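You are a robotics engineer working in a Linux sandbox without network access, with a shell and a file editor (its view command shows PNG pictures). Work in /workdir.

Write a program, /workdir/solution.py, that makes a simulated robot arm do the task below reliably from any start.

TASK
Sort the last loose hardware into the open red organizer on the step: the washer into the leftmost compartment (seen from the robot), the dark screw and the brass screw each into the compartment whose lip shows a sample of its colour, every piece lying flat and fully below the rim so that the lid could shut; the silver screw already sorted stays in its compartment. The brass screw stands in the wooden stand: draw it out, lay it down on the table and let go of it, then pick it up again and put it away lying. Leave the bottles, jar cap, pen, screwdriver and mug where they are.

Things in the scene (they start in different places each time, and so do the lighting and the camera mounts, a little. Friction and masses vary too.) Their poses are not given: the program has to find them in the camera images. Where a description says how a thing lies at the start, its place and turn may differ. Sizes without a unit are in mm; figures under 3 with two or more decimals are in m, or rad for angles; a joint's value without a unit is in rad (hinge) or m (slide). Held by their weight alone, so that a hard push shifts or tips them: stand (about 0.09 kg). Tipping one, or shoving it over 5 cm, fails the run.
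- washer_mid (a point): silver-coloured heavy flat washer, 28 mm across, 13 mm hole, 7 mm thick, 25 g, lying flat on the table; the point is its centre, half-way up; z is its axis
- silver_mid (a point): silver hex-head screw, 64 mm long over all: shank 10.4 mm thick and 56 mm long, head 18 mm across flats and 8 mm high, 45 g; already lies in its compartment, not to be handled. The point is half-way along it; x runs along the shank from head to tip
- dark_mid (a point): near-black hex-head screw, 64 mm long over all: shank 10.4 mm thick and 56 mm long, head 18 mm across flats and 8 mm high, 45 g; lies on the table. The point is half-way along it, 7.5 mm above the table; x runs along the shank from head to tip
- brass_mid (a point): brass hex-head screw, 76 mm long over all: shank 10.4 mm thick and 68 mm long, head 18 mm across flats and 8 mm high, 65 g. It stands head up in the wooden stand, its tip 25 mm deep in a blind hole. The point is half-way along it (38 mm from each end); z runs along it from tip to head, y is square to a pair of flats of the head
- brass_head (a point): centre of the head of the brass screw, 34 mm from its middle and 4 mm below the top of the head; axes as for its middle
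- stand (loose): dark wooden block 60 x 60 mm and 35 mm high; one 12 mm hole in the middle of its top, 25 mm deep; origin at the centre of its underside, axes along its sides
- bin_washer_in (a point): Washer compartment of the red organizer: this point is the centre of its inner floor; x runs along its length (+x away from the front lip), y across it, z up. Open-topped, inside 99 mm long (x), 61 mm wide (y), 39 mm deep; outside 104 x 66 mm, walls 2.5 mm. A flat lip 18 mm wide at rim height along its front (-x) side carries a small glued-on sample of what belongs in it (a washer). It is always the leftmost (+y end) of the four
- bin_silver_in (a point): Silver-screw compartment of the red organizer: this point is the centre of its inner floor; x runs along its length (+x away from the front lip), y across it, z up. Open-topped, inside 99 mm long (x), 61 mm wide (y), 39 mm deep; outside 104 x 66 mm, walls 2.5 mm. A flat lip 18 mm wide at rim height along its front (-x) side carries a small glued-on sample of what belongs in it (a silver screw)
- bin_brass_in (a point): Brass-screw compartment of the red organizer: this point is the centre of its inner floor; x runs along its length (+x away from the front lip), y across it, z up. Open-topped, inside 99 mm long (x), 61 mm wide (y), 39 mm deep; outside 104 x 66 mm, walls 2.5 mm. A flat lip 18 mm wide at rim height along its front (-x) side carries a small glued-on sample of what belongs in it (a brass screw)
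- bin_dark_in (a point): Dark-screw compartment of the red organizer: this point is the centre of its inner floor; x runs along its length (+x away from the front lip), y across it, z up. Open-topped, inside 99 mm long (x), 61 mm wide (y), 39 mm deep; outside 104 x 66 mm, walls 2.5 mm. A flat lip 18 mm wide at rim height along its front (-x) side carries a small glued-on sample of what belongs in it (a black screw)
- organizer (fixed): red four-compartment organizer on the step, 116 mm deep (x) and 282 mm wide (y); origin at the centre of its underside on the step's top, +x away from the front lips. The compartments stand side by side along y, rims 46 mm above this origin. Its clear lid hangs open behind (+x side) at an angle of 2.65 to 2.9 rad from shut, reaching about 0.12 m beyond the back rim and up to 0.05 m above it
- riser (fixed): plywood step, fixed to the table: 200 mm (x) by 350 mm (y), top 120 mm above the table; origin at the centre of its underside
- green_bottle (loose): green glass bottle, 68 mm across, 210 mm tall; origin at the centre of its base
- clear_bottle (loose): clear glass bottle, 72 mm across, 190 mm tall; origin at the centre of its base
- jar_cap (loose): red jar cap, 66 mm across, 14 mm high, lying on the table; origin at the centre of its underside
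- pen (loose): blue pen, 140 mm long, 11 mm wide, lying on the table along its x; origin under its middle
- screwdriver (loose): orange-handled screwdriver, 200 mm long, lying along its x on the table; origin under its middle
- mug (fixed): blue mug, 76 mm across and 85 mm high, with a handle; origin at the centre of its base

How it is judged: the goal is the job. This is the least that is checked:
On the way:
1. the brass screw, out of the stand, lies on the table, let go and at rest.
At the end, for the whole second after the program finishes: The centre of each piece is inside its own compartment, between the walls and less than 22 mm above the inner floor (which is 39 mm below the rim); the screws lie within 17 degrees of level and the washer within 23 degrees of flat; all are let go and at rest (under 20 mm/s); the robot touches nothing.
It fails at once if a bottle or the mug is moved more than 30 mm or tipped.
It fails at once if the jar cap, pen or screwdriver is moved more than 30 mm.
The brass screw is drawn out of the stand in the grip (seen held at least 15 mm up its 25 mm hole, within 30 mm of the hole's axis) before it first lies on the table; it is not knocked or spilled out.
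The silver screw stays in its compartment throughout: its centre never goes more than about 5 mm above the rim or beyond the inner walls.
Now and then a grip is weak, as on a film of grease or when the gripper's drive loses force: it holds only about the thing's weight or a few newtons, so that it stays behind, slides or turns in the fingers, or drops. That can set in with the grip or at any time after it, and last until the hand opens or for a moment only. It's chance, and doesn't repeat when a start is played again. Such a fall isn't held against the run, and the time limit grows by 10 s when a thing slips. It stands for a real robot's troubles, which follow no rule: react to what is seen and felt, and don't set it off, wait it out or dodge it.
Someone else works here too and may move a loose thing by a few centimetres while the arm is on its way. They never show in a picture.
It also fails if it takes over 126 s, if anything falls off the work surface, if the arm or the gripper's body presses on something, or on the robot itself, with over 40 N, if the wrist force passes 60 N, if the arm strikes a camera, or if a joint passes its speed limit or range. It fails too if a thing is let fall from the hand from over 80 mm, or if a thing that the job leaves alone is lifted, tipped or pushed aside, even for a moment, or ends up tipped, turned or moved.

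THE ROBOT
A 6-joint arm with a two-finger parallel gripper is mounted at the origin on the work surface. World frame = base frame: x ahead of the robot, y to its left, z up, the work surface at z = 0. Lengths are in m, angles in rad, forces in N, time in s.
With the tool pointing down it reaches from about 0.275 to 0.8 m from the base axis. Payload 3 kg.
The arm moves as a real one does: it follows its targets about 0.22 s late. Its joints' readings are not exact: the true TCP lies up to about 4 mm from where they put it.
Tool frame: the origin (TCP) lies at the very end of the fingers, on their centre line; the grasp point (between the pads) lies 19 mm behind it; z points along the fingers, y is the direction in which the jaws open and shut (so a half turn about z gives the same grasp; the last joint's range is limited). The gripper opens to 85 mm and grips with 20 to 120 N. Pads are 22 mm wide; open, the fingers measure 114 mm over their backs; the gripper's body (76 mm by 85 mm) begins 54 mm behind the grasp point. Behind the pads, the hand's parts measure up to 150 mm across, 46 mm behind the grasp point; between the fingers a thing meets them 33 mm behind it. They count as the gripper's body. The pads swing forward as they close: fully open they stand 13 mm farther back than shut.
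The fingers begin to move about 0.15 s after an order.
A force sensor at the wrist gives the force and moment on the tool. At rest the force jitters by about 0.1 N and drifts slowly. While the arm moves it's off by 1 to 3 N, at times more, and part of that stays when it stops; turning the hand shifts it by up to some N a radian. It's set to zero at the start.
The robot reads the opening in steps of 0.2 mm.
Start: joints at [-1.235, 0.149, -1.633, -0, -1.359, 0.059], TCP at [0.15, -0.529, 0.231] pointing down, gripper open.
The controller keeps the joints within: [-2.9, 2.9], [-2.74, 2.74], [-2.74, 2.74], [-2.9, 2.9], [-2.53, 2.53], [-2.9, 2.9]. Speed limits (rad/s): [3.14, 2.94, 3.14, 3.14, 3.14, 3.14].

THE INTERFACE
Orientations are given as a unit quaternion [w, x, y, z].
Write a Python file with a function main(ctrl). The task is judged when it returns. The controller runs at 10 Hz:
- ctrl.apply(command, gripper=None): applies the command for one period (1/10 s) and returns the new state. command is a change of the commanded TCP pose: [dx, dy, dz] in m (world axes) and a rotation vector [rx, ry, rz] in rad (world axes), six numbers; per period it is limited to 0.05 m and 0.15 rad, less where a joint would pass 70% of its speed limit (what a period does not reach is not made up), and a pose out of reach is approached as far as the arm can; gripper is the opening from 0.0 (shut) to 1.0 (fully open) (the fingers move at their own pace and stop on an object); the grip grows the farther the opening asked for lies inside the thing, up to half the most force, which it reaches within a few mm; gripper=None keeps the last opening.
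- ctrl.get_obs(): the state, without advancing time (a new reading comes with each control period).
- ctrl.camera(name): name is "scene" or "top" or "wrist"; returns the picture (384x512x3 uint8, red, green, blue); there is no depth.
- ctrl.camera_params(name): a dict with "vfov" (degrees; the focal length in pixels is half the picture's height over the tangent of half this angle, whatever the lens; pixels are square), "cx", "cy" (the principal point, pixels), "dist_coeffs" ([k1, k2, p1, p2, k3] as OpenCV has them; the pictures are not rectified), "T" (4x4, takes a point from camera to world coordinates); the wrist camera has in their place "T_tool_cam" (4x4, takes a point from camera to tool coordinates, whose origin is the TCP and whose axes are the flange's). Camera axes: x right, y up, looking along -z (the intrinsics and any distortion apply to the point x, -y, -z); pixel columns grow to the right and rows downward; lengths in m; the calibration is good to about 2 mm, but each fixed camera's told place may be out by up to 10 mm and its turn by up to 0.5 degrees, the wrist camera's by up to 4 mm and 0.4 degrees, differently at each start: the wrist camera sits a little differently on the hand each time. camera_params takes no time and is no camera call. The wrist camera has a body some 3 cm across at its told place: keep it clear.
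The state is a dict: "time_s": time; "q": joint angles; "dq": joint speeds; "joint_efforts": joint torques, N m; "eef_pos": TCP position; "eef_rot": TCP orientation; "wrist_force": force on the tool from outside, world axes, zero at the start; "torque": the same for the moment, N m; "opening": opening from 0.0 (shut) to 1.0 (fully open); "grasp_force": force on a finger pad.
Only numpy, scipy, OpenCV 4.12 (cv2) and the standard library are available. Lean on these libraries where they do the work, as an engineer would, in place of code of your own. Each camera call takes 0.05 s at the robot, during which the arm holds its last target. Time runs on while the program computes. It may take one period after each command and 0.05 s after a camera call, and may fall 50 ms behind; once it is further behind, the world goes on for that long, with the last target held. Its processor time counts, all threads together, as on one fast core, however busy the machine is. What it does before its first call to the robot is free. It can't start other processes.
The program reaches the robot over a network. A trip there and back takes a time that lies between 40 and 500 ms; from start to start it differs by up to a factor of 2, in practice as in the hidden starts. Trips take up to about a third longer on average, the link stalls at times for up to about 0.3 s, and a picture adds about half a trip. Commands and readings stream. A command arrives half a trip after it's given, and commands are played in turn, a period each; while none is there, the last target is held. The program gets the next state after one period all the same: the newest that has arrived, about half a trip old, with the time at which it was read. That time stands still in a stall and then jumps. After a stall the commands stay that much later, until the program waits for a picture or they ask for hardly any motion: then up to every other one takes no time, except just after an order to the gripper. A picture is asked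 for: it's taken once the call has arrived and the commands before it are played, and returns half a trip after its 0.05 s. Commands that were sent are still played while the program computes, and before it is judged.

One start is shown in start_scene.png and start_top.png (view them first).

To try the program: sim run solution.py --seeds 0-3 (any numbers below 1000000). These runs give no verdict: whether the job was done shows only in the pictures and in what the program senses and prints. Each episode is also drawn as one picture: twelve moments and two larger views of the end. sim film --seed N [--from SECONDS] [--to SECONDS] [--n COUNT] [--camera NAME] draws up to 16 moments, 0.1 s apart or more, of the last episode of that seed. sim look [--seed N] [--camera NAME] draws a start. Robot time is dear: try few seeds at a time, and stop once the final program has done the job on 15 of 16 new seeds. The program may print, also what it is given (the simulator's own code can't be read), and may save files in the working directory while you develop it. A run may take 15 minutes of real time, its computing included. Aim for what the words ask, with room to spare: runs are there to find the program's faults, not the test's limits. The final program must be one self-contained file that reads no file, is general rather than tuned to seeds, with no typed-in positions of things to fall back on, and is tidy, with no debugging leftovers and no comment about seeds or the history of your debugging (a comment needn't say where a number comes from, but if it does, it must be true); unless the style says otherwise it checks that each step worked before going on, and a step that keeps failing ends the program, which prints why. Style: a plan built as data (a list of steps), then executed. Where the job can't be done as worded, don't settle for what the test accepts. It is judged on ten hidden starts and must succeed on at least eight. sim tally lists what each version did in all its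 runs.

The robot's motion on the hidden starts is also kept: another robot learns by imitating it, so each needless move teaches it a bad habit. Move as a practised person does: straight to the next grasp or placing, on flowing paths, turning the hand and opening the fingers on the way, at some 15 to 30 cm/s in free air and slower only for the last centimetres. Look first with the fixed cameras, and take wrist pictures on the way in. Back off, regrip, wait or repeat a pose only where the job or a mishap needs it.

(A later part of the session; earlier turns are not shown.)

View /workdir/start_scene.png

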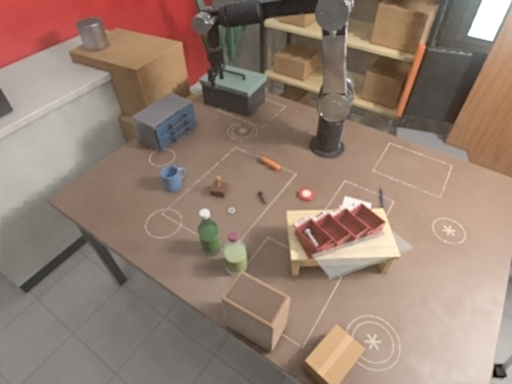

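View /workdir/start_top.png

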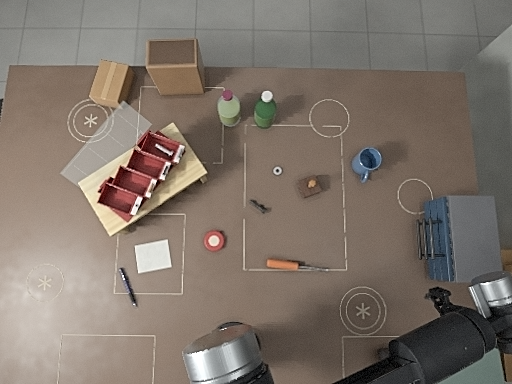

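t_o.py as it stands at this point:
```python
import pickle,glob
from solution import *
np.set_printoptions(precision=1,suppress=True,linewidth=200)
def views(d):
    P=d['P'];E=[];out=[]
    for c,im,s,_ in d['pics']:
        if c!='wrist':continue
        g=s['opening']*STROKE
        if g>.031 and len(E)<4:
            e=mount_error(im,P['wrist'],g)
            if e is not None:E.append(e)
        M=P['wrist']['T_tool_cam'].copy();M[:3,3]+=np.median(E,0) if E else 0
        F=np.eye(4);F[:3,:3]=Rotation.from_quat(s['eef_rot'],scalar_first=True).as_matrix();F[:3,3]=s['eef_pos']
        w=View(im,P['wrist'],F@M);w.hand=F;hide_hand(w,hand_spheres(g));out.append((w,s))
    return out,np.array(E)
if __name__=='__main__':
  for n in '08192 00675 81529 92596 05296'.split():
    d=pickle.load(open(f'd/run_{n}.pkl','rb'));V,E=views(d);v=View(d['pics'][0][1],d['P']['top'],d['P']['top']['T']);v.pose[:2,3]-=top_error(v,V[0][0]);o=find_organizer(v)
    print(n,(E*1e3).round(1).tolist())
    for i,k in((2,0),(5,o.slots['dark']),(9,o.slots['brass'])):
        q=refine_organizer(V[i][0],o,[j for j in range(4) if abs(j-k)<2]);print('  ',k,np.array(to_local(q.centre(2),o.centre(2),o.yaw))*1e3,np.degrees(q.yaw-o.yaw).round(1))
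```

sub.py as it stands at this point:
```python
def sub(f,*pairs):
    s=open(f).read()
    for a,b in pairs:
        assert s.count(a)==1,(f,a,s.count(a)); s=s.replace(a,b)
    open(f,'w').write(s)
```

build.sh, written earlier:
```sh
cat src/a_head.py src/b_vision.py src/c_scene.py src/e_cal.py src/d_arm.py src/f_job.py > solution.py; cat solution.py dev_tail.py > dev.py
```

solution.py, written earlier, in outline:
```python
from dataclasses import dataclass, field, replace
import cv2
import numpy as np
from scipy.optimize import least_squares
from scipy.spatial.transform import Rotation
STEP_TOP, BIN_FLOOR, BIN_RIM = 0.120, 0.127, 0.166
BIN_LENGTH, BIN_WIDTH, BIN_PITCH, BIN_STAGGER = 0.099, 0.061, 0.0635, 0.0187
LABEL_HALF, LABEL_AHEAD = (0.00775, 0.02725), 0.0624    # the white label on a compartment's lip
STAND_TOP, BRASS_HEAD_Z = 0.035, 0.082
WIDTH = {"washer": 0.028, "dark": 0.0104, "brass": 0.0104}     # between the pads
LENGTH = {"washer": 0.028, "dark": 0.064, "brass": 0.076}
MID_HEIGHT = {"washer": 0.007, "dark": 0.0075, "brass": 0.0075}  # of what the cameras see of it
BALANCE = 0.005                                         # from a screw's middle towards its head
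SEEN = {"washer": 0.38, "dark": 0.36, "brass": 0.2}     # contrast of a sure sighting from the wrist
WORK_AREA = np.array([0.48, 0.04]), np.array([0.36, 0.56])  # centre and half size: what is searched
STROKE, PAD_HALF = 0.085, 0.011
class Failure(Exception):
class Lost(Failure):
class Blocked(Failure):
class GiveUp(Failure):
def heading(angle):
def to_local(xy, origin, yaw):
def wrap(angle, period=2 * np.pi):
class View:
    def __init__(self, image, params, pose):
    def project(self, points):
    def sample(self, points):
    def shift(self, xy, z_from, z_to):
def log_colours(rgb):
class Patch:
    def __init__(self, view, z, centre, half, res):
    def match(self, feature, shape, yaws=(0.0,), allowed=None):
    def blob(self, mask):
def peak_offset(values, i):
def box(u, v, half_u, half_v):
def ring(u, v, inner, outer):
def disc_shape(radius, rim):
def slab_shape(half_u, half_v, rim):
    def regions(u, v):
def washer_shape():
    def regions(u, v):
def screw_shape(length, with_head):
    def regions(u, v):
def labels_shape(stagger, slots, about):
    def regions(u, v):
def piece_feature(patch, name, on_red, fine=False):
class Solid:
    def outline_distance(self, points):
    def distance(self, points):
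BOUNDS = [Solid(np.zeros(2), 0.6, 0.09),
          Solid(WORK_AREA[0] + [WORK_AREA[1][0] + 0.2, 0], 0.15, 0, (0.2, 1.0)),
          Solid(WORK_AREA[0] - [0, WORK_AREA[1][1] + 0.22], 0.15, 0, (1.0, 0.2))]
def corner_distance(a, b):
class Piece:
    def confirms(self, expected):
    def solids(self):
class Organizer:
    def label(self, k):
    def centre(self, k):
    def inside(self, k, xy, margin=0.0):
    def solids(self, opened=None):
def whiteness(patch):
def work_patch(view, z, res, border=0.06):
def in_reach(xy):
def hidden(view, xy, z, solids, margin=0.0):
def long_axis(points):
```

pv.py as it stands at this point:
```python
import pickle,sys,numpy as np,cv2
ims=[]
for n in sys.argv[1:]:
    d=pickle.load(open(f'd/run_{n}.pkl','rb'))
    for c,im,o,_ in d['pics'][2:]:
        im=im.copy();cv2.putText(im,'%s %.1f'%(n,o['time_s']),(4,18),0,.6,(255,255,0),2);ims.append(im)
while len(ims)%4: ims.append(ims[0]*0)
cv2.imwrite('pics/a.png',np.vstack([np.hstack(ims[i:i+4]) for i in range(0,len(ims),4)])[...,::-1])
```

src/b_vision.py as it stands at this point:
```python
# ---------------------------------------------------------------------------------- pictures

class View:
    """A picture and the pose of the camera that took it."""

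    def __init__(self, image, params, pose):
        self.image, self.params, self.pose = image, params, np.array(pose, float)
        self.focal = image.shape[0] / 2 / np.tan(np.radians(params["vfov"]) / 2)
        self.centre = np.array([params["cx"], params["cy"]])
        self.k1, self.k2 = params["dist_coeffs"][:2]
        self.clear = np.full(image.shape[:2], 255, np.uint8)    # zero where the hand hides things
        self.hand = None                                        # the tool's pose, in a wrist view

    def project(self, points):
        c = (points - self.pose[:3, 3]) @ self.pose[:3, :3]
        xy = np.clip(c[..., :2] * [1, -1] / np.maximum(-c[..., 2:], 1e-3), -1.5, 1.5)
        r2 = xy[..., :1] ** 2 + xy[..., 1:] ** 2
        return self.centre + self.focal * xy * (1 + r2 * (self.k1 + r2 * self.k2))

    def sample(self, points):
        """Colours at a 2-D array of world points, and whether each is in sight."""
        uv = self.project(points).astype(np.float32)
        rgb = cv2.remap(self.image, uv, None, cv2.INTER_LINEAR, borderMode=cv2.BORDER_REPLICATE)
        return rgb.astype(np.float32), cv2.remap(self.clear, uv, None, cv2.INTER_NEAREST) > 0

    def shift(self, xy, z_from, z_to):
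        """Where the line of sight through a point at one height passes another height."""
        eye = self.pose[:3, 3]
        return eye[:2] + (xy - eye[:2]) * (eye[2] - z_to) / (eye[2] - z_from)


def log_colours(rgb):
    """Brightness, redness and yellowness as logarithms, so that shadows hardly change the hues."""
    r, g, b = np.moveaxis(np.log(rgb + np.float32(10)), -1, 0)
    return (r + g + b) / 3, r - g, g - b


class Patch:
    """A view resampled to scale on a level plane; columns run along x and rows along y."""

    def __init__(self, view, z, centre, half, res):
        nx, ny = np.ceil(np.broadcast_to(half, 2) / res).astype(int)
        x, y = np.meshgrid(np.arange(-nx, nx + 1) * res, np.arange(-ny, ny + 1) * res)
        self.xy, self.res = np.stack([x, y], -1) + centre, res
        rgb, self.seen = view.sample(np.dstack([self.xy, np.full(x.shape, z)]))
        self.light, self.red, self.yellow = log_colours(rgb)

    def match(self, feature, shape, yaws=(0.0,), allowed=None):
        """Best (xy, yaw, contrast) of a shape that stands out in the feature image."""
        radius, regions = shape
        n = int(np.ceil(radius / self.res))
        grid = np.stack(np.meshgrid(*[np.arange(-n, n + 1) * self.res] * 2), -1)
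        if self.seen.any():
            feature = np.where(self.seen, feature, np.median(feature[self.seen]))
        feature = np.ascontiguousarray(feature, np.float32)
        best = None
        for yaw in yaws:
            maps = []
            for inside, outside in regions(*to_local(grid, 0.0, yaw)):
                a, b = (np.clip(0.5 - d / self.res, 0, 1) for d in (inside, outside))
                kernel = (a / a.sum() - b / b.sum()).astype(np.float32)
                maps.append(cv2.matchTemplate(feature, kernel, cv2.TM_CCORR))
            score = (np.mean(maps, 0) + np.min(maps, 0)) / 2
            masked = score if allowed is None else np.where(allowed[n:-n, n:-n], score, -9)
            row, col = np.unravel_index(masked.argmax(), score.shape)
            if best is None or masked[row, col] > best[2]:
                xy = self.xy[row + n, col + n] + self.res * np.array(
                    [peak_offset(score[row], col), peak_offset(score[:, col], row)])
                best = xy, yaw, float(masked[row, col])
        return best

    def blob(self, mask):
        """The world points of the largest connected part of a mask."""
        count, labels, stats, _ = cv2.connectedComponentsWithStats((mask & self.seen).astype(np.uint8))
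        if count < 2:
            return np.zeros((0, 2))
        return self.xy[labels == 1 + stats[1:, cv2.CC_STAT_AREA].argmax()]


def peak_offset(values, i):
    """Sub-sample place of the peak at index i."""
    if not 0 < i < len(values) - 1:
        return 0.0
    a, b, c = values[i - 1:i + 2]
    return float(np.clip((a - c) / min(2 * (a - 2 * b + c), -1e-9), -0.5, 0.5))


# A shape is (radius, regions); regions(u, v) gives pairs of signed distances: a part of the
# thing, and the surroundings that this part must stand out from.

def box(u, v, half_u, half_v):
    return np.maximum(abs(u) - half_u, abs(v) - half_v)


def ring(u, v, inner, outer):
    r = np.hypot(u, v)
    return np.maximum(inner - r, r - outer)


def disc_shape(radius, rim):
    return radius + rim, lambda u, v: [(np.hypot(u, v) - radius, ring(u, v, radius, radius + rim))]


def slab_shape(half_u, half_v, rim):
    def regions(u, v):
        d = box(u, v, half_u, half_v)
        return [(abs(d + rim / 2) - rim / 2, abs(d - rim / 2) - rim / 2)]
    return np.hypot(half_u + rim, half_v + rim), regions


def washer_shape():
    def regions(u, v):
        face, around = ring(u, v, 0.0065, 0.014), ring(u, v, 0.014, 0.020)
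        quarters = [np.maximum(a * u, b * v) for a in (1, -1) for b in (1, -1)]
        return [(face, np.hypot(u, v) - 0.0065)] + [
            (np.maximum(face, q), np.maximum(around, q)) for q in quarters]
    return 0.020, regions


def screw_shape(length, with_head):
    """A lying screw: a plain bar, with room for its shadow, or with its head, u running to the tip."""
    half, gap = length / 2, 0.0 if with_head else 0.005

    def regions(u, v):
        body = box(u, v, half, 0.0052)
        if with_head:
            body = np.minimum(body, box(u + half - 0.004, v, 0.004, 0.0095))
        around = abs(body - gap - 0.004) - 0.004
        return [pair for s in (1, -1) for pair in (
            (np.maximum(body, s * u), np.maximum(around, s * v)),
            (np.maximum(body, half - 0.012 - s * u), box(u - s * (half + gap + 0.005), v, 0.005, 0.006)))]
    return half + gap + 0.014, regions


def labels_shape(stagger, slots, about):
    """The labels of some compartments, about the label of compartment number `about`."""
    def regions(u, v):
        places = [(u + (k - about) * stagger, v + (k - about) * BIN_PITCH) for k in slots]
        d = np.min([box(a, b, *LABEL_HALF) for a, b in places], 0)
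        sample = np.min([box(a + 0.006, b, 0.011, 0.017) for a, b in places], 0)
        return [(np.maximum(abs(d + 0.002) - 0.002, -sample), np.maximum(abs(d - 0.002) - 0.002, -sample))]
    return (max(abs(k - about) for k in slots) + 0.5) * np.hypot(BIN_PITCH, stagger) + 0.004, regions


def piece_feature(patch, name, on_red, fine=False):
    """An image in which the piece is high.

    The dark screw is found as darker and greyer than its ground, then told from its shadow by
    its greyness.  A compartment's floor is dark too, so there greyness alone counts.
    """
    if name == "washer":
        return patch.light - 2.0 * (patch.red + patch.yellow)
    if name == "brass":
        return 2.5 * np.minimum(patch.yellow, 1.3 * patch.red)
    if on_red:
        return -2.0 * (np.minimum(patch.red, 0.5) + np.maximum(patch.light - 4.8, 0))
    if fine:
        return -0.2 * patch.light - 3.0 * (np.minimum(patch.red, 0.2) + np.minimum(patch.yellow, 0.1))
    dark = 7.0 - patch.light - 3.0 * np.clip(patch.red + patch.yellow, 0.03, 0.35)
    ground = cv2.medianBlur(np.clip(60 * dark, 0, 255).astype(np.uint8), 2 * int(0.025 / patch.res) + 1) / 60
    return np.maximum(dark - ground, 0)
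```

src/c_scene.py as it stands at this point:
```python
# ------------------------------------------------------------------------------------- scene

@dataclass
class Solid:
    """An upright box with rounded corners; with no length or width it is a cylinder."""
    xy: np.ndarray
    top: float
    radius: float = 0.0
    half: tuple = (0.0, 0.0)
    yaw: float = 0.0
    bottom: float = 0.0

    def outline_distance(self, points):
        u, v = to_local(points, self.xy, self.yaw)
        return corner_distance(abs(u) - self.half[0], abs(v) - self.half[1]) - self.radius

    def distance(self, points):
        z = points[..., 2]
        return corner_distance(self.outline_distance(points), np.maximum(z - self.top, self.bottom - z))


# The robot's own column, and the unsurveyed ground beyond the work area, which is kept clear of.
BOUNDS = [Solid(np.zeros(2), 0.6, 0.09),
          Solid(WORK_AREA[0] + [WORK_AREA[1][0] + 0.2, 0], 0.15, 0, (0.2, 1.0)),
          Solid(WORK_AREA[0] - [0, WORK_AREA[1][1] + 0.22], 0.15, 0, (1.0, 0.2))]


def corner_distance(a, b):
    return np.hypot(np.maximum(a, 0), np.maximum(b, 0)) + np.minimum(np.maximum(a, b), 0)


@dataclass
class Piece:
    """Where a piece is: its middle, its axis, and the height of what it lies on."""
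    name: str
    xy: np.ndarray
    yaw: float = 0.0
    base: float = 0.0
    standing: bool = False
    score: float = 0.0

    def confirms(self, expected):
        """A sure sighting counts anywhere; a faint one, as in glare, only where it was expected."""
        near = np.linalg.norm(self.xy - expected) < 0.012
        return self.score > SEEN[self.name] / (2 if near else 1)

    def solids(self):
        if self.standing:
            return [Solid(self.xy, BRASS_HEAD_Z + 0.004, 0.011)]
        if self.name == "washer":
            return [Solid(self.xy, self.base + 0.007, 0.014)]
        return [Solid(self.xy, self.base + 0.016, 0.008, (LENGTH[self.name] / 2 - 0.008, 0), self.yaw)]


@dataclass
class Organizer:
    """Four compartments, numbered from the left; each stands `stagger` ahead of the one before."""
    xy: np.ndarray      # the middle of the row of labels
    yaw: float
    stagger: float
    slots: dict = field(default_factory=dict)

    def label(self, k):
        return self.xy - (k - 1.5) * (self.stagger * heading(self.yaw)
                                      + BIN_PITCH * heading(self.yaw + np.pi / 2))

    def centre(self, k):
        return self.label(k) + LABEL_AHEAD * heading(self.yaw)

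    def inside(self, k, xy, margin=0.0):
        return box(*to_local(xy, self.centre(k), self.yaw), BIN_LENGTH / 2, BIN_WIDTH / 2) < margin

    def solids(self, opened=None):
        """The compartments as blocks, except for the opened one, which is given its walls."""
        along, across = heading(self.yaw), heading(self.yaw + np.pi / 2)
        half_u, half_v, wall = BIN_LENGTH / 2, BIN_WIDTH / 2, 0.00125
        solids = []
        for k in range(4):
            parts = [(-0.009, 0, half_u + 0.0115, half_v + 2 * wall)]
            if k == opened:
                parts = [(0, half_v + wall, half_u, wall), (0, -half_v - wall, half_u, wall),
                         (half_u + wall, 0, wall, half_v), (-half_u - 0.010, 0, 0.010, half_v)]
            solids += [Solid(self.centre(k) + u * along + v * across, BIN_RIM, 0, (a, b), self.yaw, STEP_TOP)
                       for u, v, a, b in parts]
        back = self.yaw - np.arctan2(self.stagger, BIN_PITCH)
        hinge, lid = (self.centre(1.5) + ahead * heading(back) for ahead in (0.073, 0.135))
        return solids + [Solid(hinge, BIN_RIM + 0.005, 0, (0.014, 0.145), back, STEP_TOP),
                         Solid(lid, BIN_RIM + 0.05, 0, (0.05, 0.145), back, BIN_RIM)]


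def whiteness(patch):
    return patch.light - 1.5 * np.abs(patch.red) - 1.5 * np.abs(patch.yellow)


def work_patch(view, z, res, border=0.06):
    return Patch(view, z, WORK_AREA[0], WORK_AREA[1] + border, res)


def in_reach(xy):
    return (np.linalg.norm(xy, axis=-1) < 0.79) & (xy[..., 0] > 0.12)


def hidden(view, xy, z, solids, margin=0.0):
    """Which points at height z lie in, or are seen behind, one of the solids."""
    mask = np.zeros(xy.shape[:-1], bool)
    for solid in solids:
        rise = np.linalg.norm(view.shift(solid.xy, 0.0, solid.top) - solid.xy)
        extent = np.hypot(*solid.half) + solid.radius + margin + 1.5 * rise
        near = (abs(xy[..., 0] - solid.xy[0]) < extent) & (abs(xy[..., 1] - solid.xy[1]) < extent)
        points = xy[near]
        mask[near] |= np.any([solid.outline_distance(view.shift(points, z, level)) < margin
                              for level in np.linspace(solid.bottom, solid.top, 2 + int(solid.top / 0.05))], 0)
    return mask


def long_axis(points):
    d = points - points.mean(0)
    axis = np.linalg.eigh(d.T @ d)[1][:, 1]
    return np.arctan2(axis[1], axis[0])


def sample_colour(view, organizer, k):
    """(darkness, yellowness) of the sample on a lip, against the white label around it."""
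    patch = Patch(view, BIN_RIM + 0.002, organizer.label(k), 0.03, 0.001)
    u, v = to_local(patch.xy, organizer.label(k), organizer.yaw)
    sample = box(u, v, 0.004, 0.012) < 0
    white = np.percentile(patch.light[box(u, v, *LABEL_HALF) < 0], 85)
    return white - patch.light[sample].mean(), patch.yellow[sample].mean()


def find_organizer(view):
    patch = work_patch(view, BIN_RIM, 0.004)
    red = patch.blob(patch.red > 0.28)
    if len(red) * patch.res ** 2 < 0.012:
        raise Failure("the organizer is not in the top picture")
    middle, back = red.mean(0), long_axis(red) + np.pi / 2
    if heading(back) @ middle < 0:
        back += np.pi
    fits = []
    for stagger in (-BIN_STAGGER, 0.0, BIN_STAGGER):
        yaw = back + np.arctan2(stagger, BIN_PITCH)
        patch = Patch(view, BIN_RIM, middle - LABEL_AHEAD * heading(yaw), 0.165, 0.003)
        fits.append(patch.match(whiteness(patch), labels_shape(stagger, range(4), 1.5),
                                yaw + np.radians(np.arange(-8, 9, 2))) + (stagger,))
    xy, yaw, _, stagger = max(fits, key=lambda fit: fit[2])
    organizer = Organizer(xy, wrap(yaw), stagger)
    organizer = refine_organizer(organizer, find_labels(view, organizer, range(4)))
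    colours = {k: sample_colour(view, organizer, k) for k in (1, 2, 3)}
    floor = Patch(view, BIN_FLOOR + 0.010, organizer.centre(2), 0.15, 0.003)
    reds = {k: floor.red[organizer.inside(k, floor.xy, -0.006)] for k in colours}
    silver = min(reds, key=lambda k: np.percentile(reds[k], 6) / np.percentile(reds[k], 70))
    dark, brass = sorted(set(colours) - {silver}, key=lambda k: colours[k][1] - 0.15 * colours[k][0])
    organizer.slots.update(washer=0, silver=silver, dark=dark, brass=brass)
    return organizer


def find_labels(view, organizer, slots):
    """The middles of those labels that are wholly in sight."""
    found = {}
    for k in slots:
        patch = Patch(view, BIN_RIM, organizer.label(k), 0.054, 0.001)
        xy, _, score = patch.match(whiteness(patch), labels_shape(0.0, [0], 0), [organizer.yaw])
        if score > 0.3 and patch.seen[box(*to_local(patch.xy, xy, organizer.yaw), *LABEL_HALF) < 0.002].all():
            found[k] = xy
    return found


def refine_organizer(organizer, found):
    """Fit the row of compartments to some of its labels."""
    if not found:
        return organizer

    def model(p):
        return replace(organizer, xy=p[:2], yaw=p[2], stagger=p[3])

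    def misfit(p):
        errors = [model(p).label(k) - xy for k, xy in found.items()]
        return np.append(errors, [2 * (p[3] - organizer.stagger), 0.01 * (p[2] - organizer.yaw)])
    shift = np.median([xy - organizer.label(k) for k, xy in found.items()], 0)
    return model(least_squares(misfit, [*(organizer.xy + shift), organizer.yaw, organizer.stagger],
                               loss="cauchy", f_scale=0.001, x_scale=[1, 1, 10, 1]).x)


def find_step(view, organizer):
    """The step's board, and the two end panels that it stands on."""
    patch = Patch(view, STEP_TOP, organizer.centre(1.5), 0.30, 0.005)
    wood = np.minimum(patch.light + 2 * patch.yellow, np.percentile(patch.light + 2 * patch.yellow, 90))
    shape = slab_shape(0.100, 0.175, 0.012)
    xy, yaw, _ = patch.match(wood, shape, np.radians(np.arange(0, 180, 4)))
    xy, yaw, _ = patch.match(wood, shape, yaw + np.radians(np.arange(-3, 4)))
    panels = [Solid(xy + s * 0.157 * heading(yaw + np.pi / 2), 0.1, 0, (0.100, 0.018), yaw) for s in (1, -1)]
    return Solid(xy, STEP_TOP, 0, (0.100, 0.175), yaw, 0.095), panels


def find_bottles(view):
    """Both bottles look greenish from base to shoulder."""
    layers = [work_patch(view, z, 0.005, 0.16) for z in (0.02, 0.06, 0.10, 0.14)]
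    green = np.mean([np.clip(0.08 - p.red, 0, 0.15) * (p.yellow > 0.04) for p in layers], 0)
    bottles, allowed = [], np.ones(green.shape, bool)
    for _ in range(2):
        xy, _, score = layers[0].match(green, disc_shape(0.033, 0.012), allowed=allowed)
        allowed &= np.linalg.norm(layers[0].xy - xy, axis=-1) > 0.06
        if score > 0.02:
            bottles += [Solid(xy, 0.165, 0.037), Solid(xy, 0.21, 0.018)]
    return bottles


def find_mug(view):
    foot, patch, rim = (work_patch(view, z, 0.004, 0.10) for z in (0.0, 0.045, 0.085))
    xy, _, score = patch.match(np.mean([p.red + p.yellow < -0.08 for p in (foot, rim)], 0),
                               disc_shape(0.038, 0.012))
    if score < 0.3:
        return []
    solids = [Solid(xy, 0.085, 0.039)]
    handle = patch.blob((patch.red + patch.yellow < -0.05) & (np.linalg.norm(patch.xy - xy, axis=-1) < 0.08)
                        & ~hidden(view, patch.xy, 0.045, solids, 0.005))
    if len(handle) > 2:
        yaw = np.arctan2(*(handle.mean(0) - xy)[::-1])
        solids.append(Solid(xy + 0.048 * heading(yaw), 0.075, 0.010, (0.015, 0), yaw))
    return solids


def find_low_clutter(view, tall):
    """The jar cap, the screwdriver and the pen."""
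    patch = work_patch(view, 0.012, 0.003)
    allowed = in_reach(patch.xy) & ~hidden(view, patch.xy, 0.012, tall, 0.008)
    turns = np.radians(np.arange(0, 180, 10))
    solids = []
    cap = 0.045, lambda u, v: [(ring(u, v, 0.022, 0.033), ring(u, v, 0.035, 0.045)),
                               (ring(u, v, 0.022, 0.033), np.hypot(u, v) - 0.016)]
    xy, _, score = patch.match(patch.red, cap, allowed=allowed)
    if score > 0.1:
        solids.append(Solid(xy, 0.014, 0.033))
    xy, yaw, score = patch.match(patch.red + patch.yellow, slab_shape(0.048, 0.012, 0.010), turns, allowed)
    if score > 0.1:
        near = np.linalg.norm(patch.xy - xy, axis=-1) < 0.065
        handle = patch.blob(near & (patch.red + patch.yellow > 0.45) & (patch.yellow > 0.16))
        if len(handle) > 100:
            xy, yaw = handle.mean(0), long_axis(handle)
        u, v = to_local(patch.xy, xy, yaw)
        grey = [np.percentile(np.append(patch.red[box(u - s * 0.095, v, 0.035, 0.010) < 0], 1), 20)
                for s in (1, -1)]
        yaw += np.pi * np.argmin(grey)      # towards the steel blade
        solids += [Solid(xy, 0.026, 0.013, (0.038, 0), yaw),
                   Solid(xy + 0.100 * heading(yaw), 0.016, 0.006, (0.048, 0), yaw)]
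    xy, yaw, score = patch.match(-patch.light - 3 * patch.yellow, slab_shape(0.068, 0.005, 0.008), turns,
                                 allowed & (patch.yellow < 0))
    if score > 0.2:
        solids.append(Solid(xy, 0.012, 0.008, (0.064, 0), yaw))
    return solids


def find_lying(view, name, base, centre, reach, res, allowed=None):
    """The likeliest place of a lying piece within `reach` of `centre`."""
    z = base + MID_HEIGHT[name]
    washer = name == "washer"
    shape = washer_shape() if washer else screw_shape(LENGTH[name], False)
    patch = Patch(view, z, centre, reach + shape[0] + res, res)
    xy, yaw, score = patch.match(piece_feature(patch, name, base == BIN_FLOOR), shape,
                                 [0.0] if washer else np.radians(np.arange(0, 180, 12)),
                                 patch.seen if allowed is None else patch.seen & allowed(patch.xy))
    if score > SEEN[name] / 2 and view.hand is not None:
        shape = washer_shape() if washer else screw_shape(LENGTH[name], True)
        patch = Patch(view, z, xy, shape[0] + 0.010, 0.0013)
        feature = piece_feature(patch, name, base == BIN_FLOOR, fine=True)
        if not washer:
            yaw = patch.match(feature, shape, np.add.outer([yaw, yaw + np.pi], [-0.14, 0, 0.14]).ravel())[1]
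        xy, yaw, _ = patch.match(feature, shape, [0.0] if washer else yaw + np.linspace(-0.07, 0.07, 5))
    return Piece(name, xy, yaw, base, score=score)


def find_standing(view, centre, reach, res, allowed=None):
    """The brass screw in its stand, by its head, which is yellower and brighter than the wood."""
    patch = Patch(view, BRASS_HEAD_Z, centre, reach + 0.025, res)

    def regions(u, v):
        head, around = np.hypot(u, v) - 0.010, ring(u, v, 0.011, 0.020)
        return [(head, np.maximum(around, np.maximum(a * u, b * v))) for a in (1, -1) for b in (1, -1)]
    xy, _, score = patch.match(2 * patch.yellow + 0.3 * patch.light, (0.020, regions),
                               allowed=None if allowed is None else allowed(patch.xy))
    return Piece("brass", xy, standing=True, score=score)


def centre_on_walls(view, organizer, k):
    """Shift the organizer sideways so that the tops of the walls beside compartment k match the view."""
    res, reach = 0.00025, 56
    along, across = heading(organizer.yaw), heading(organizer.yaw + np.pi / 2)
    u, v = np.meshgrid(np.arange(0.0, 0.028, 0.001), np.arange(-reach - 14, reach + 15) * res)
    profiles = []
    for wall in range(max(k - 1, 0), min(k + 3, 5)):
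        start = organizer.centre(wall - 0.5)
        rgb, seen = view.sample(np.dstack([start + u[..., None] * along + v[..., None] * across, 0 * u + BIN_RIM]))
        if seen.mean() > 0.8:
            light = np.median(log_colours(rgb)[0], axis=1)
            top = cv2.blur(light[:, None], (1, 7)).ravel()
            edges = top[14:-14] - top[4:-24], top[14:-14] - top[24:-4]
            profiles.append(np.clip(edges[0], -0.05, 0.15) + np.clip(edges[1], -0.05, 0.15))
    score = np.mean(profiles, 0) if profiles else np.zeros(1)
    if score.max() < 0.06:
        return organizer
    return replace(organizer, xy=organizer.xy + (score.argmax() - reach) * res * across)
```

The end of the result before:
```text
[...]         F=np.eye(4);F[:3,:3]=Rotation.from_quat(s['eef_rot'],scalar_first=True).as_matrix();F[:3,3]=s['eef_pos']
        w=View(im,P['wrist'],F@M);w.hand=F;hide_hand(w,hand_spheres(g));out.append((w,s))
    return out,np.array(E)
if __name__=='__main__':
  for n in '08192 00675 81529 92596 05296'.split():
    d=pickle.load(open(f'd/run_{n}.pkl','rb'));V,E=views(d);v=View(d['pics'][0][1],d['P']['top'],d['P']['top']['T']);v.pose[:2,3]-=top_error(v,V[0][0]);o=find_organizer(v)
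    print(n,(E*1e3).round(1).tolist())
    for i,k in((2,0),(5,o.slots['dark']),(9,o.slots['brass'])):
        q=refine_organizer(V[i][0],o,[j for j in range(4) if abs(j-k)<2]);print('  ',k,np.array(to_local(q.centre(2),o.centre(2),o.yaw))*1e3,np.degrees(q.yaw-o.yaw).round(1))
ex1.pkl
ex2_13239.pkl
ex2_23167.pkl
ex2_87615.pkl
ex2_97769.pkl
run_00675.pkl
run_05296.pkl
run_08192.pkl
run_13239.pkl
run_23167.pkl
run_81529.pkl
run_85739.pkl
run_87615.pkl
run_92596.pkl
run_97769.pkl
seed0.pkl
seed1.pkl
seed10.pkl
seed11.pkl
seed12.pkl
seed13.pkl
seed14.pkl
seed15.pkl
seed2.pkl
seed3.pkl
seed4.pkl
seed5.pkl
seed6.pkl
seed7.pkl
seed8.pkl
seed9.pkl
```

```bash
cd /workdir && sim run dev.py --seeds 103
```

```text
seed 103: ran (46.83 s, 0.52 s of it while the program computed)
  peaks (forces smoothed over 0.04 s; joint_speed as a share of its limit): {'wrist_N': 16.11, 'joint_speed': 0.44}; upsets: ['washer was moved 18 mm at 2.7 s']
  printed:
       . ({0: array([ 0.4, -1.7]), 1: array([-0. , -1.2]), 2: array([ 0.1, -0.5]), 3: array([-0.6,  1.1])}, {})
       . (1, array([0.674, 0.031], dtype=float32))
       . (2, array([0.147, 0.011], dtype=float32))
       . (3, array([0.279, 0.094], dtype=float32))
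       . ('brass', array([ 0.588, -0.309]), 0, 0.0, 0.2)
       . ('washer', array([ 0.375, -0.196]), 0, 0.0, 0.64)
       . ('dark', array([ 0.454, -0.121]), 144, 0.0, 0.48)
    0.8 survey table [ 0.15  -0.529  0.231 -1.294  0.   ] gap 85.0 F 0
       . ('washer', array([ 0.376, -0.213]), 0, 0.0, 0.59)
    6.5 pick up washer [ 0.376 -0.213  0.001 -1.081  0.   ] gap 25.2 F 33
       . ({1: array([2.1, 1.1])}, {'washer': 0, 'silver': 2, 'dark': 1, 'brass': 3})
       . (1, array([ 0.674, -0.004], dtype=float32))
       . ({1: array([0.6, 1. ]), 2: array([0.1, 1. ])}, {'washer': 0, 'silver': 2, 'dark': 1, 'brass': 3})
       . (1, array([ 0.75 , -0.004], dtype=float32))
       . (2, array([ 0.091, -0.011], dtype=float32))
       . ('washer', array([0.533, 0.204]), 0, 0.127, 1.32)
    13.6 put away washer [ 0.576  0.194  0.234 -0.208  0.   ] gap 36.0 F 0
       . ('dark', array([ 0.457, -0.119]), 324, 0.0, 0.5)
    18.4 pick up dark [ 0.453 -0.116  0.001 -0.628  0.   ] gap 7.9 F 50
       . ('dark', array([0.601, 0.194]), 56, 0.127, 0.41)
    25.4 put away dark [0.581 0.129 0.214 1.36  0.   ] gap 18.5 F 0
       . ('brass', array([ 0.6 , -0.31]), 0, 0.0, 0.29)
    31.2 take standing brass [ 0.6   -0.309  0.048  1.36   0.785] gap 7.9 F 46
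    34.5 draw and lay brass [ 0.54  -0.219  0.009  1.36  -0.733] gap 9.2 F 19
       . ('brass', array([ 0.537, -0.222]), 258, 0.0, 0.33)
    38.7 pick up brass [ 0.538 -0.217  0.001  1.361  0.   ] gap 7.9 F 50
       . ('brass', array([0.707, 0.111]), 258, 0.127, 0.46)
    45.3 put away brass [0.701 0.076 0.214 1.36  0.   ] gap 18.5 F 0
    All three pieces lie in their compartments.
    log 07188
seed 103 drawn, picture: /workdir/pics/film_76_103.png
1 run
```

```bash
cd /workdir && cat > t_b.py <<'E'
import pickle,glob
from t_o import *
import solution as S
rows=[]
for n in '07188 08192 00675 81529 92596 05296 85739 13239'.split():
    d=pickle.load(open(f'd/run_{n}.pkl','rb'));V,E=views(d);v=View(d['pics'][0][1],d['P']['top'],d['P']['top']['T']);v.pose[:2,3]-=top_error(v,V[0][0]);o=find_organizer(v)
    k=o.slots['dark']
    c=[(w,s) for w,s in V if np.linalg.norm(s['eef_pos'][:2]-o.centre(k))<.06 and .016<s['opening']*STROKE<.021]
    if not c: continue
    w,s=c[-1]
    p=Patch(w,BIN_FLOOR+.0075,o.centre(k),.07,.0006)
    rgb=w.sample(np.dstack([p.xy,np.full(p.light.shape,BIN_FLOOR+.0075)]))[0]
    r=find_lying(w,'dark',BIN_FLOOR,o.centre(k),.035,.002,lambda xy:o.inside(k,xy,-.004))
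    print(n,round(r.score,2),np.array(to_local(r.xy,o.centre(k),o.yaw))*1e3,np.degrees(wrap(r.yaw-o.yaw,np.pi)).round())
    if n=='07188':
      for u in np.arange(-.04,.05,.01):
        print(u.round(2),[w.sample(np.r_[o.centre(k)+u*heading(o.yaw)+vv*heading(o.yaw+np.pi/2),BIN_FLOOR+.0075][None,None])[0][0,0].tolist() for vv in (-.016,0,.016)])
    g=lambda x:np.repeat(np.clip(x*255,0,255)[...,None],3,2)
    f=piece_feature(p,'dark',True)
    rows.append(np.vstack([rgb*1.5,g(p.red/.8),g(1+f/1.4),g((p.light-3)/2)]).clip(0,255).astype(np.uint8))
cv2.imwrite('pics/a.png',np.hstack(rows)[...,::-1])
E
python3 t_b.py
```

View /workdir/pics/a.png

```text
07188 0.41 [24.9 -8. ] -22.0
-0.04 [[142.0, 79.0, 79.0], [72.0, 38.0, 38.0], [133.0, 77.0, 77.0]]
-0.03 [[150.0, 83.0, 83.0], [104.0, 90.0, 91.0], [144.0, 82.0, 82.0]]
-0.02 [[147.0, 79.0, 80.0], [73.0, 65.0, 66.0], [146.0, 81.0, 81.0]]
-0.01 [[129.0, 69.0, 69.0], [64.0, 57.0, 58.0], [128.0, 69.0, 70.0]]
0.0 [[87.0, 48.0, 48.0], [76.0, 70.0, 70.0], [90.0, 47.0, 48.0]]
0.01 [[66.0, 40.0, 40.0], [55.0, 48.0, 48.0], [77.0, 41.0, 42.0]]
0.02 [[64.0, 42.0, 41.0], [47.0, 38.0, 38.0], [74.0, 41.0, 41.0]]
0.03 [[70.0, 48.0, 47.0], [43.0, 33.0, 32.0], [71.0, 42.0, 41.0]]
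0.04 [[72.0, 53.0, 51.0], [70.0, 46.0, 45.0], [75.0, 48.0, 47.0]]
08192 0.57 [-3.9  7.4] -1.0
00675 0.53 [-8.4 -1.6] -0.0
81529 0.7 [-1.3 -3. ] -1.0
92596 0.68 [ 2.5 -6.6] -4.0
05296 0.67 [-0.4  5.7] -1.0
85739 0.41 [ 32.7 -10.4] -38.0
13239 0.66 [-4.8  2.4] -3.0
```

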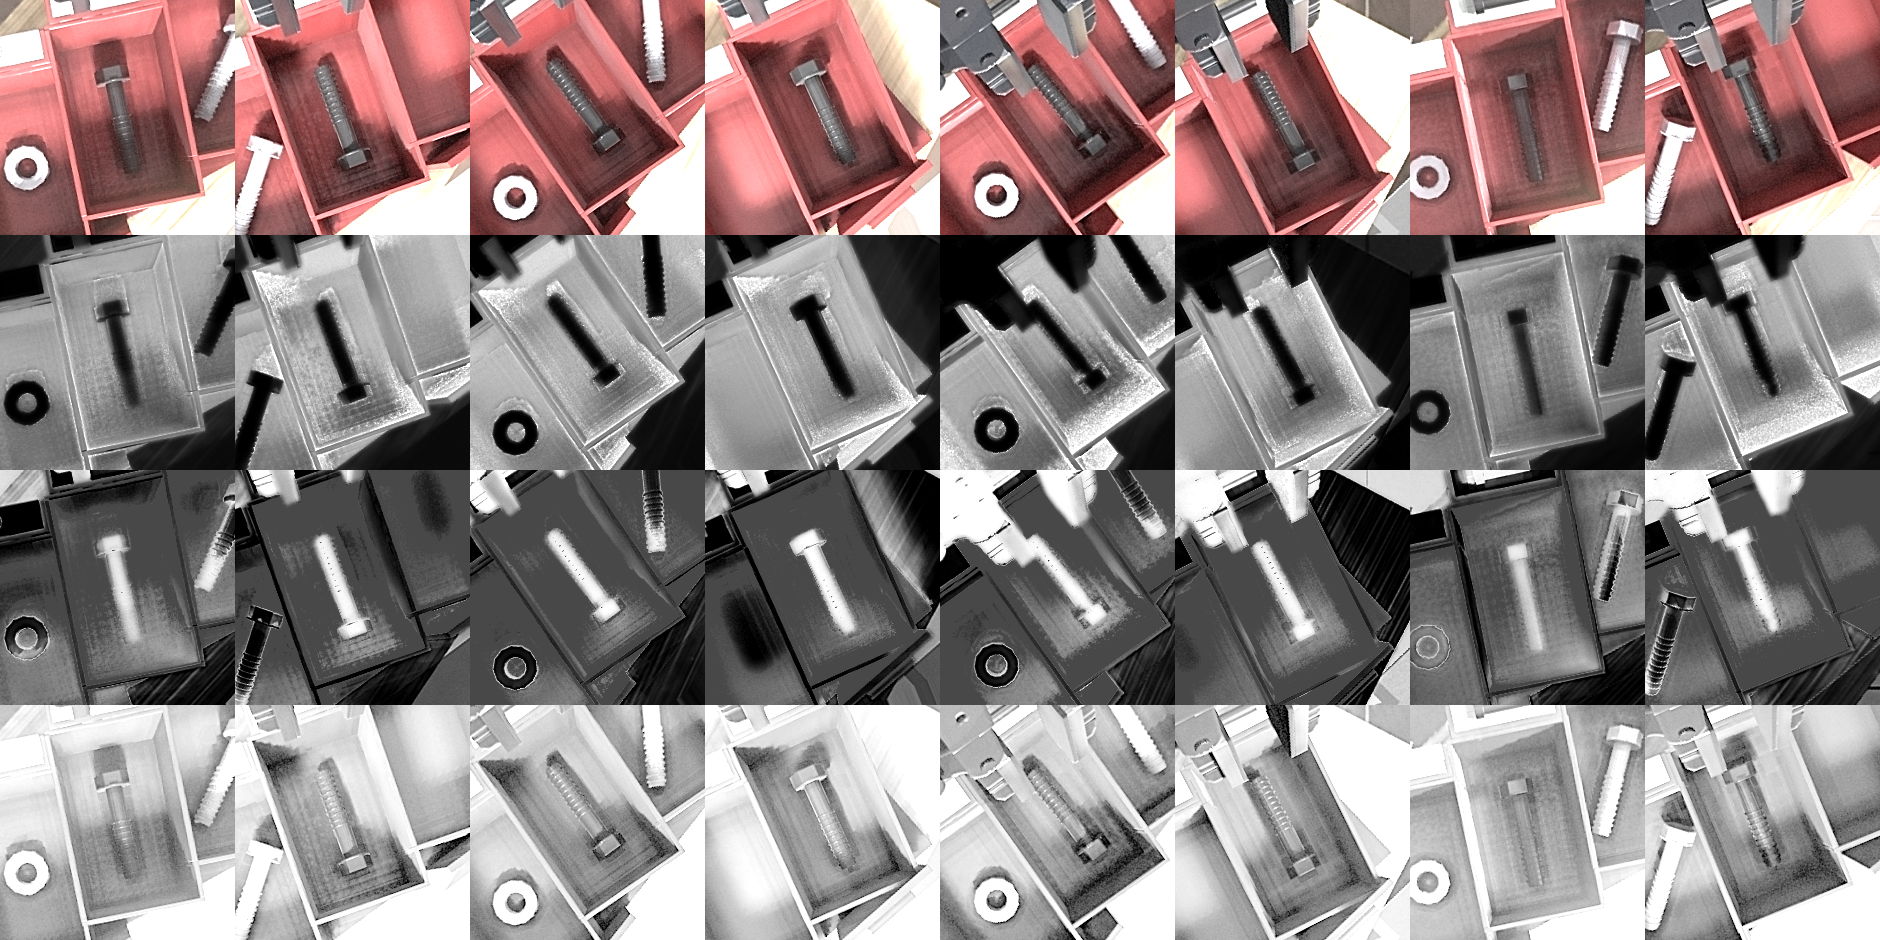

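```bash
cd /workdir && python3 - <<'E'
from sub import sub
sub('src/b_vision.py',
('''        return -2.0 * (np.minimum(patch.red, 0.5) + np.maximum(patch.light - 4.8, 0))
''','''        return -2.2 * np.minimum(patch.red + np.maximum(patch.light - 4.8, 0), 0.45)
'''),
('''def screw_shape(length, with_head):
    """A lying screw: a plain bar, with room for its shadow, or with its head, u running to the tip."""
    half, gap = length / 2, 0.0 if with_head else 0.005
''','''def screw_shape(length, gap=0.0, with_head=False):
    """A lying screw, u running to the tip: a bar, with a gap around it for its shadow, or with its head."""
    half = length / 2
'''))
sub('src/c_scene.py',
('''    shape = washer_shape() if washer else screw_shape(LENGTH[name], False)
''','''    shape = washer_shape() if washer else screw_shape(LENGTH[name], 0.001 if on_red else 0.005)
'''),
('''    washer = name == "washer"
''','''    washer, on_red = name == "washer", base == BIN_FLOOR
'''),
("piece_feature(patch, name, base == BIN_FLOOR), shape","piece_feature(patch, name, on_red), shape"),
("screw_shape(LENGTH[name], True)","screw_shape(LENGTH[name], with_head=True)"),
("piece_feature(patch, name, base == BIN_FLOOR, fine=True)","piece_feature(patch, name, on_red, fine=True)"))
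E
sh build.sh
cat > t_b2.py <<'E'
import pickle,glob
from t_o import *
for f in sorted(glob.glob('d/run_*.pkl')):
    d=pickle.load(open(f,'rb'));V,E=views(d);v=View(d['pics'][0][1],d['P']['top'],d['P']['top']['T']);v.pose[:2,3]-=top_error(v,V[0][0]);o=find_organizer(v)
    print(f,o.slots)
    for w,s in [(v,None)]+V:
        if s is not None and (np.linalg.norm(s['eef_pos'][:2]-o.centre(1.5))>.17 or s['eef_pos'][2]<.18 or s['grasp_force']>3): continue
        out=[]
        for nm in ('washer','dark','brass'):
          r=find_lying(w,nm,BIN_FLOOR,o.centre(1.5),.15,.002,lambda xy:np.any([o.inside(k,xy,-.004) for kk,k in o.slots.items() if kk!='silver'],0))
          k=[k for k in range(4) if o.inside(k,r.xy,.003)]
          out.append('%s %.2f%s %s %s %4.0f'%(nm[0],r.score,'*' if r.score>SEEN[nm]*(.65 if s is None else 1) else ' ',k,(np.array(to_local(r.xy,o.centre(k[0]),o.yaw))*1e3).round() if k else '',np.degrees(wrap(r.yaw-o.yaw,np.pi))))
        print('   %5.1f'%(0 if s is None else s['time_s']),' | '.join('%-34s'%x for x in out))
E
python3 t_b2.py
```

```text
d/run_00675.pkl {'washer': 0, 'silver': 2, 'dark': 1, 'brass': 3}
     0.0 w 0.23  [0] [ 38. -25.]  -54       | d 0.04  [1] [  1. -27.]  -78       | b 0.03  [0] [45. 27.]   -6        
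    13.2 w 1.63* [0] [-7. -1.]  -54         | d 0.08  [1] [ -1. -27.]   90       | b 0.02  [0] [32. 24.]  -18        
    25.4 w 1.57* [0] [-5. -0.]  -54         | d 0.50* [1] [-9. -2.]   -0         | b 0.03  [3] [45. 21.]  -54        
    44.9 w 0.22  [1] [-26.   6.]  -54       | d 0.65* [1] [-6. -2.]    2         | b 0.46* [3] [-3. -0.]   -0        
d/run_05296.pkl {'washer': 0, 'silver': 1, 'dark': 3, 'brass': 2}
     0.0 w 0.14  [2] [-5. 18.]  -63         | d 0.04  [0] [33. 10.]  -87         | b 0.06  [0] [44. 25.]  -27        
    12.2 w 1.52* [0] [1. 4.]  -63           | d 0.12  [0] [  3. -15.]   81       | b 0.03  [0] [-45.  27.]  -87      
    23.8 w 0.21  [3] [ 3. -3.]  -63         | d 0.60* [3] [-0.  6.]   -1         | b 0.04  [2] [-45.   9.]  -39      
    42.3 w 1.42* [0] [2. 5.]  -63           | d 0.57* [3] [-2.  5.]   -5         | b 0.52* [2] [0. 7.]   -1          
d/run_07188.pkl {'washer': 0, 'silver': 2, 'dark': 1, 'brass': 3}
     0.0 w 0.20  [1] [ 37. -17.]  -78       | d 0.05  [1] [-47. -24.]  -66       | b 0.08  [0] [43. 25.]  -18        
    13.6 w 1.38* [0] [ 2. -3.]  -78         | d 0.13  [0] [ 27. -24.]  -42       | b 0.03  [1] [ 46. -27.]  -78      
    25.4 w 1.27* [0] [-0. -4.]  -78         | d 0.36* [1] [ 1. -3.]   -0         | b 0.07  [0] [25. 27.]    6        
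    45.3 w 0.28  [1] [-13.   8.]  -78       | d 0.53* [1] [ 5. -3.]   -2         | b 0.39* [3] [ 3. -2.]   -0        
d/run_08192.pkl {'washer': 0, 'silver': 1, 'dark': 2, 'brass': 3}
     0.0 w 0.19  [0] [ -2. -24.]  -69       | d 0.06  [2] [-46. -22.]  -69       | b 0.05  [0] [45. 27.]   -9        
    13.8 w 1.62* [0] [-5.  5.]  -69         | d 0.15  [0] [ 16. -21.]   51       | b 0.02  [2] [35. 28.]  -33        
    26.5 w 1.47* [0] [-4.  7.]  -69         | d 0.61* [2] [-4.  7.]    1         | b 0.02  [0] [ 42. -27.]   87      
    46.9 w 0.28  [2] [-25.  16.]  -69       | d 0.64* [2] [-2.  8.]    5         | b 0.51* [3] [-2.  8.]    1        
d/run_13239.pkl {'washer': 0, 'silver': 1, 'dark': 2, 'brass': 3}
     0.0 w 0.17  [0] [ 31. -25.]  -67       | d 0.07  [3] [ -8. -27.]  -79       | b 0.04  [0] [45. 25.]   -7        
    10.5 w 0.16  [0] [22. 14.]  -67         | d 0.22  [0] [30.  1.]  -89         | b 0.01  [0] [38. -5.]   77        
    20.4 w 1.77* [0] [-7. -0.]  -67         | d 0.10  [0] [ -6. -19.]   89       | b 0.02  [2] [32. 22.]  -31        
    28.9 w 0.07  [0] [-25.  -7.]  -67       | d 0.03  [2] [14. -2.]  -67         | b 0.01  [3] [-46.  -9.]  -19      
    31.8 w 0.02  [2] [-26.  13.]  -67       | d 0.02  [3] [-29. -25.]  -67       | b 0.00  [2] [-39.  24.]   89      
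    42.2 w 1.50* [0] [-7.  1.]  -67         | d 0.60* [2] [-5.  2.]   -1         | b 0.03  [0] [-34.  24.]  -55      
    63.3 w 0.21  [2] [-24.  11.]  -67       | d 0.55* [2] [-6.  2.]    3         | b 0.48* [3] [-13.   1.]    1      
d/run_23167.pkl {'washer': 0, 'silver': 1, 'dark': 2, 'brass': 3}
     0.0 w 0.15  [0] [-22. -23.]  -64       | d 0.05  [0] [-45.  -3.]   -4       | b 0.04  [2] [-32.  21.]   68      
    12.5 w 1.19* [0] [-4. -2.]  -64         | d 0.13  [0] [-20.   3.]   -4       | b 0.02  [3] [38. 14.]    8        
    37.8 w 1.09* [0] [-7. -1.]  -64         | d 0.52* [2] [-6.  1.]   -2         | b 0.02  [2] [ 35. -13.]  -76      
    53.3 w 0.31  [2] [-26.   9.]  -64       | d 0.56* [2] [-4. -1.]    0         | b 0.04  [2] [ 46. -23.]  -88      
    54.7 w 0.23  [2] [-22.  10.]  -64       | d 0.61* [2] [-3.  1.]    0         | b 0.01  [2] [ 5. 18.]   80        
    62.4 w 0.07  [3] [-35. -21.]  -64       | d 0.22  [3] [-14.  -2.]   74       | b 0.07  [3] [-14. -26.]   -4      
    63.7 w 0.19  [2] [-21.  10.]  -64       | d 0.19  [2] [-43.  16.]    0       | b 0.03  [3] [30. 17.]   20        
    74.4 w 0.29  [2] [-26.  10.]  -64       | d 0.61* [2] [-4.  0.]    0         | b 0.47* [3] [-7.  3.]   -2        
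d/run_81529.pkl {'washer': 0, 'silver': 1, 'dark': 3, 'brass': 2}
     0.0 w 0.15  [0] [34.  9.]  -65         | d 0.05  [3] [-46. -24.]  -65       | b 0.04  [0] [45. 26.]   -5        
    13.0 w 1.41* [0] [-3. -3.]  -65         | d 0.08  [2] [42. 26.]   79         | b 0.03  [0] [-38.  27.]  -89      
    24.1 w 0.22  [3] [-19.   5.]  -65       | d 0.64* [3] [-1. -3.]    1         | b 0.03  [3] [41. 16.]   19        
    43.2 w 1.42* [0] [-3. -4.]  -65         | d 0.66* [3] [-1. -3.]    1         | b 0.49* [2] [-5. -3.]    1        
d/run_85739.pkl {'washer': 0, 'silver': 2, 'dark': 1, 'brass': 3}
     0.0 w 0.30* [1] [ 25. -26.]  -78       | d 0.07  [1] [-46. -17.]  -78       | b 0.07  [3] [-38. -24.]  -18      
    13.4 w 1.19* [0] [1. 2.]  -78           | d 0.12  [0] [19. -3.]  -30         | b 0.04  [1] [ 45. -24.]  -78      
    33.8 w 1.03* [0] [3. 3.]  -78           | d 0.30  [1] [5. 2.]    2           | b 0.03  [1] [ 46. -26.]   -6      
    35.1 w 1.02* [0] [3. 3.]  -78           | d 0.31  [1] [6. 2.]    0           | b 0.04  [3] [-46.  -9.]   -6      
d/run_87615.pkl {'washer': 0, 'silver': 2, 'dark': 1, 'brass': 3}
     0.0 w 0.18  [1] [32. -5.]  -56         | d 0.07  [0] [-45.  -0.]  -44       | b 0.06  [0] [36. 27.]   -8        
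    10.7 w 0.18  [0] [32. 23.]  -56         | d 0.12  [1] [-46.  -5.]  -80       | b 0.01  [1] [-10.  -3.]   76      
    21.4 w 1.44* [0] [5. 8.]  -56           | d 0.12  [1] [ 24. -23.]   28       | b 0.02  [1] [ 46. -26.]  -80      
    31.6 w 0.11  [1] [-43. -14.]  -56       | d 0.06  [1] [-44.  -6.]  -68       | b 0.05  [3] [-41. -24.]  -56      
    50.9 w 1.52* [0] [4. 9.]  -56           | d 0.53* [1] [ 0. 10.]    0         | b 0.03  [1] [ 46. -26.]  -80      
    70.9 w 0.29  [1] [-19.  18.]  -56       | d 0.62* [1] [ 1. 11.]    4         | b 0.46* [3] [1. 9.]    0          
d/run_92596.pkl {'washer': 0, 'silver': 2, 'dark': 1, 'brass': 3}
     0.0 w 0.27* [1] [ 25. -23.]  -54       | d 0.05  [1] [-46. -16.]  -66       | b 0.05  [0] [45. 27.]   -6        
    13.8 w 1.70* [0] [-5. -8.]  -54         | d 0.06  [1] [ 26. -10.]   78       | b 0.03  [1] [ 37. -23.]  -78      
    25.3 w 1.40* [0] [-2. -6.]  -54         | d 0.61* [1] [ 3. -7.]   -6         | b 0.05  [0] [-44.  24.]  -18      
    45.0 w 0.20  [1] [-22.   3.]  -54       | d 0.56* [1] [-1. -6.]   -0         | b 0.47* [3] [-5. -4.]   -0        
d/run_97769.pkl {'washer': 0, 'silver': 3, 'dark': 2, 'brass': 1}
     0.0 w 0.16  [1] [-19. -15.]  -59       | d 0.04  [0] [41. 28.]  -23         | b 0.05  [0] [44. 27.]  -23        
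    11.0 w 0.12  [0] [ 33. -12.]  -59       | d 0.08  [1] [23. 23.]   85         | b 0.02  [1] [-44.   9.]  -23      
    29.7 w 1.55* [0] [6. 7.]  -59           | d 0.08  [0] [-11.  11.]    1       | b 0.03  [1] [-45.  17.]  -23      
    42.2 w 1.53* [0] [5. 7.]  -59           | d 0.58* [2] [6. 7.]   -3           | b 0.05  [1] [-44.   5.]  -47      
    71.1 w 1.49* [0] [6. 8.]  -59           | d 0.54* [2] [5. 8.]   -3           | b 0.52* [1] [ 2. 11.]   -1
```

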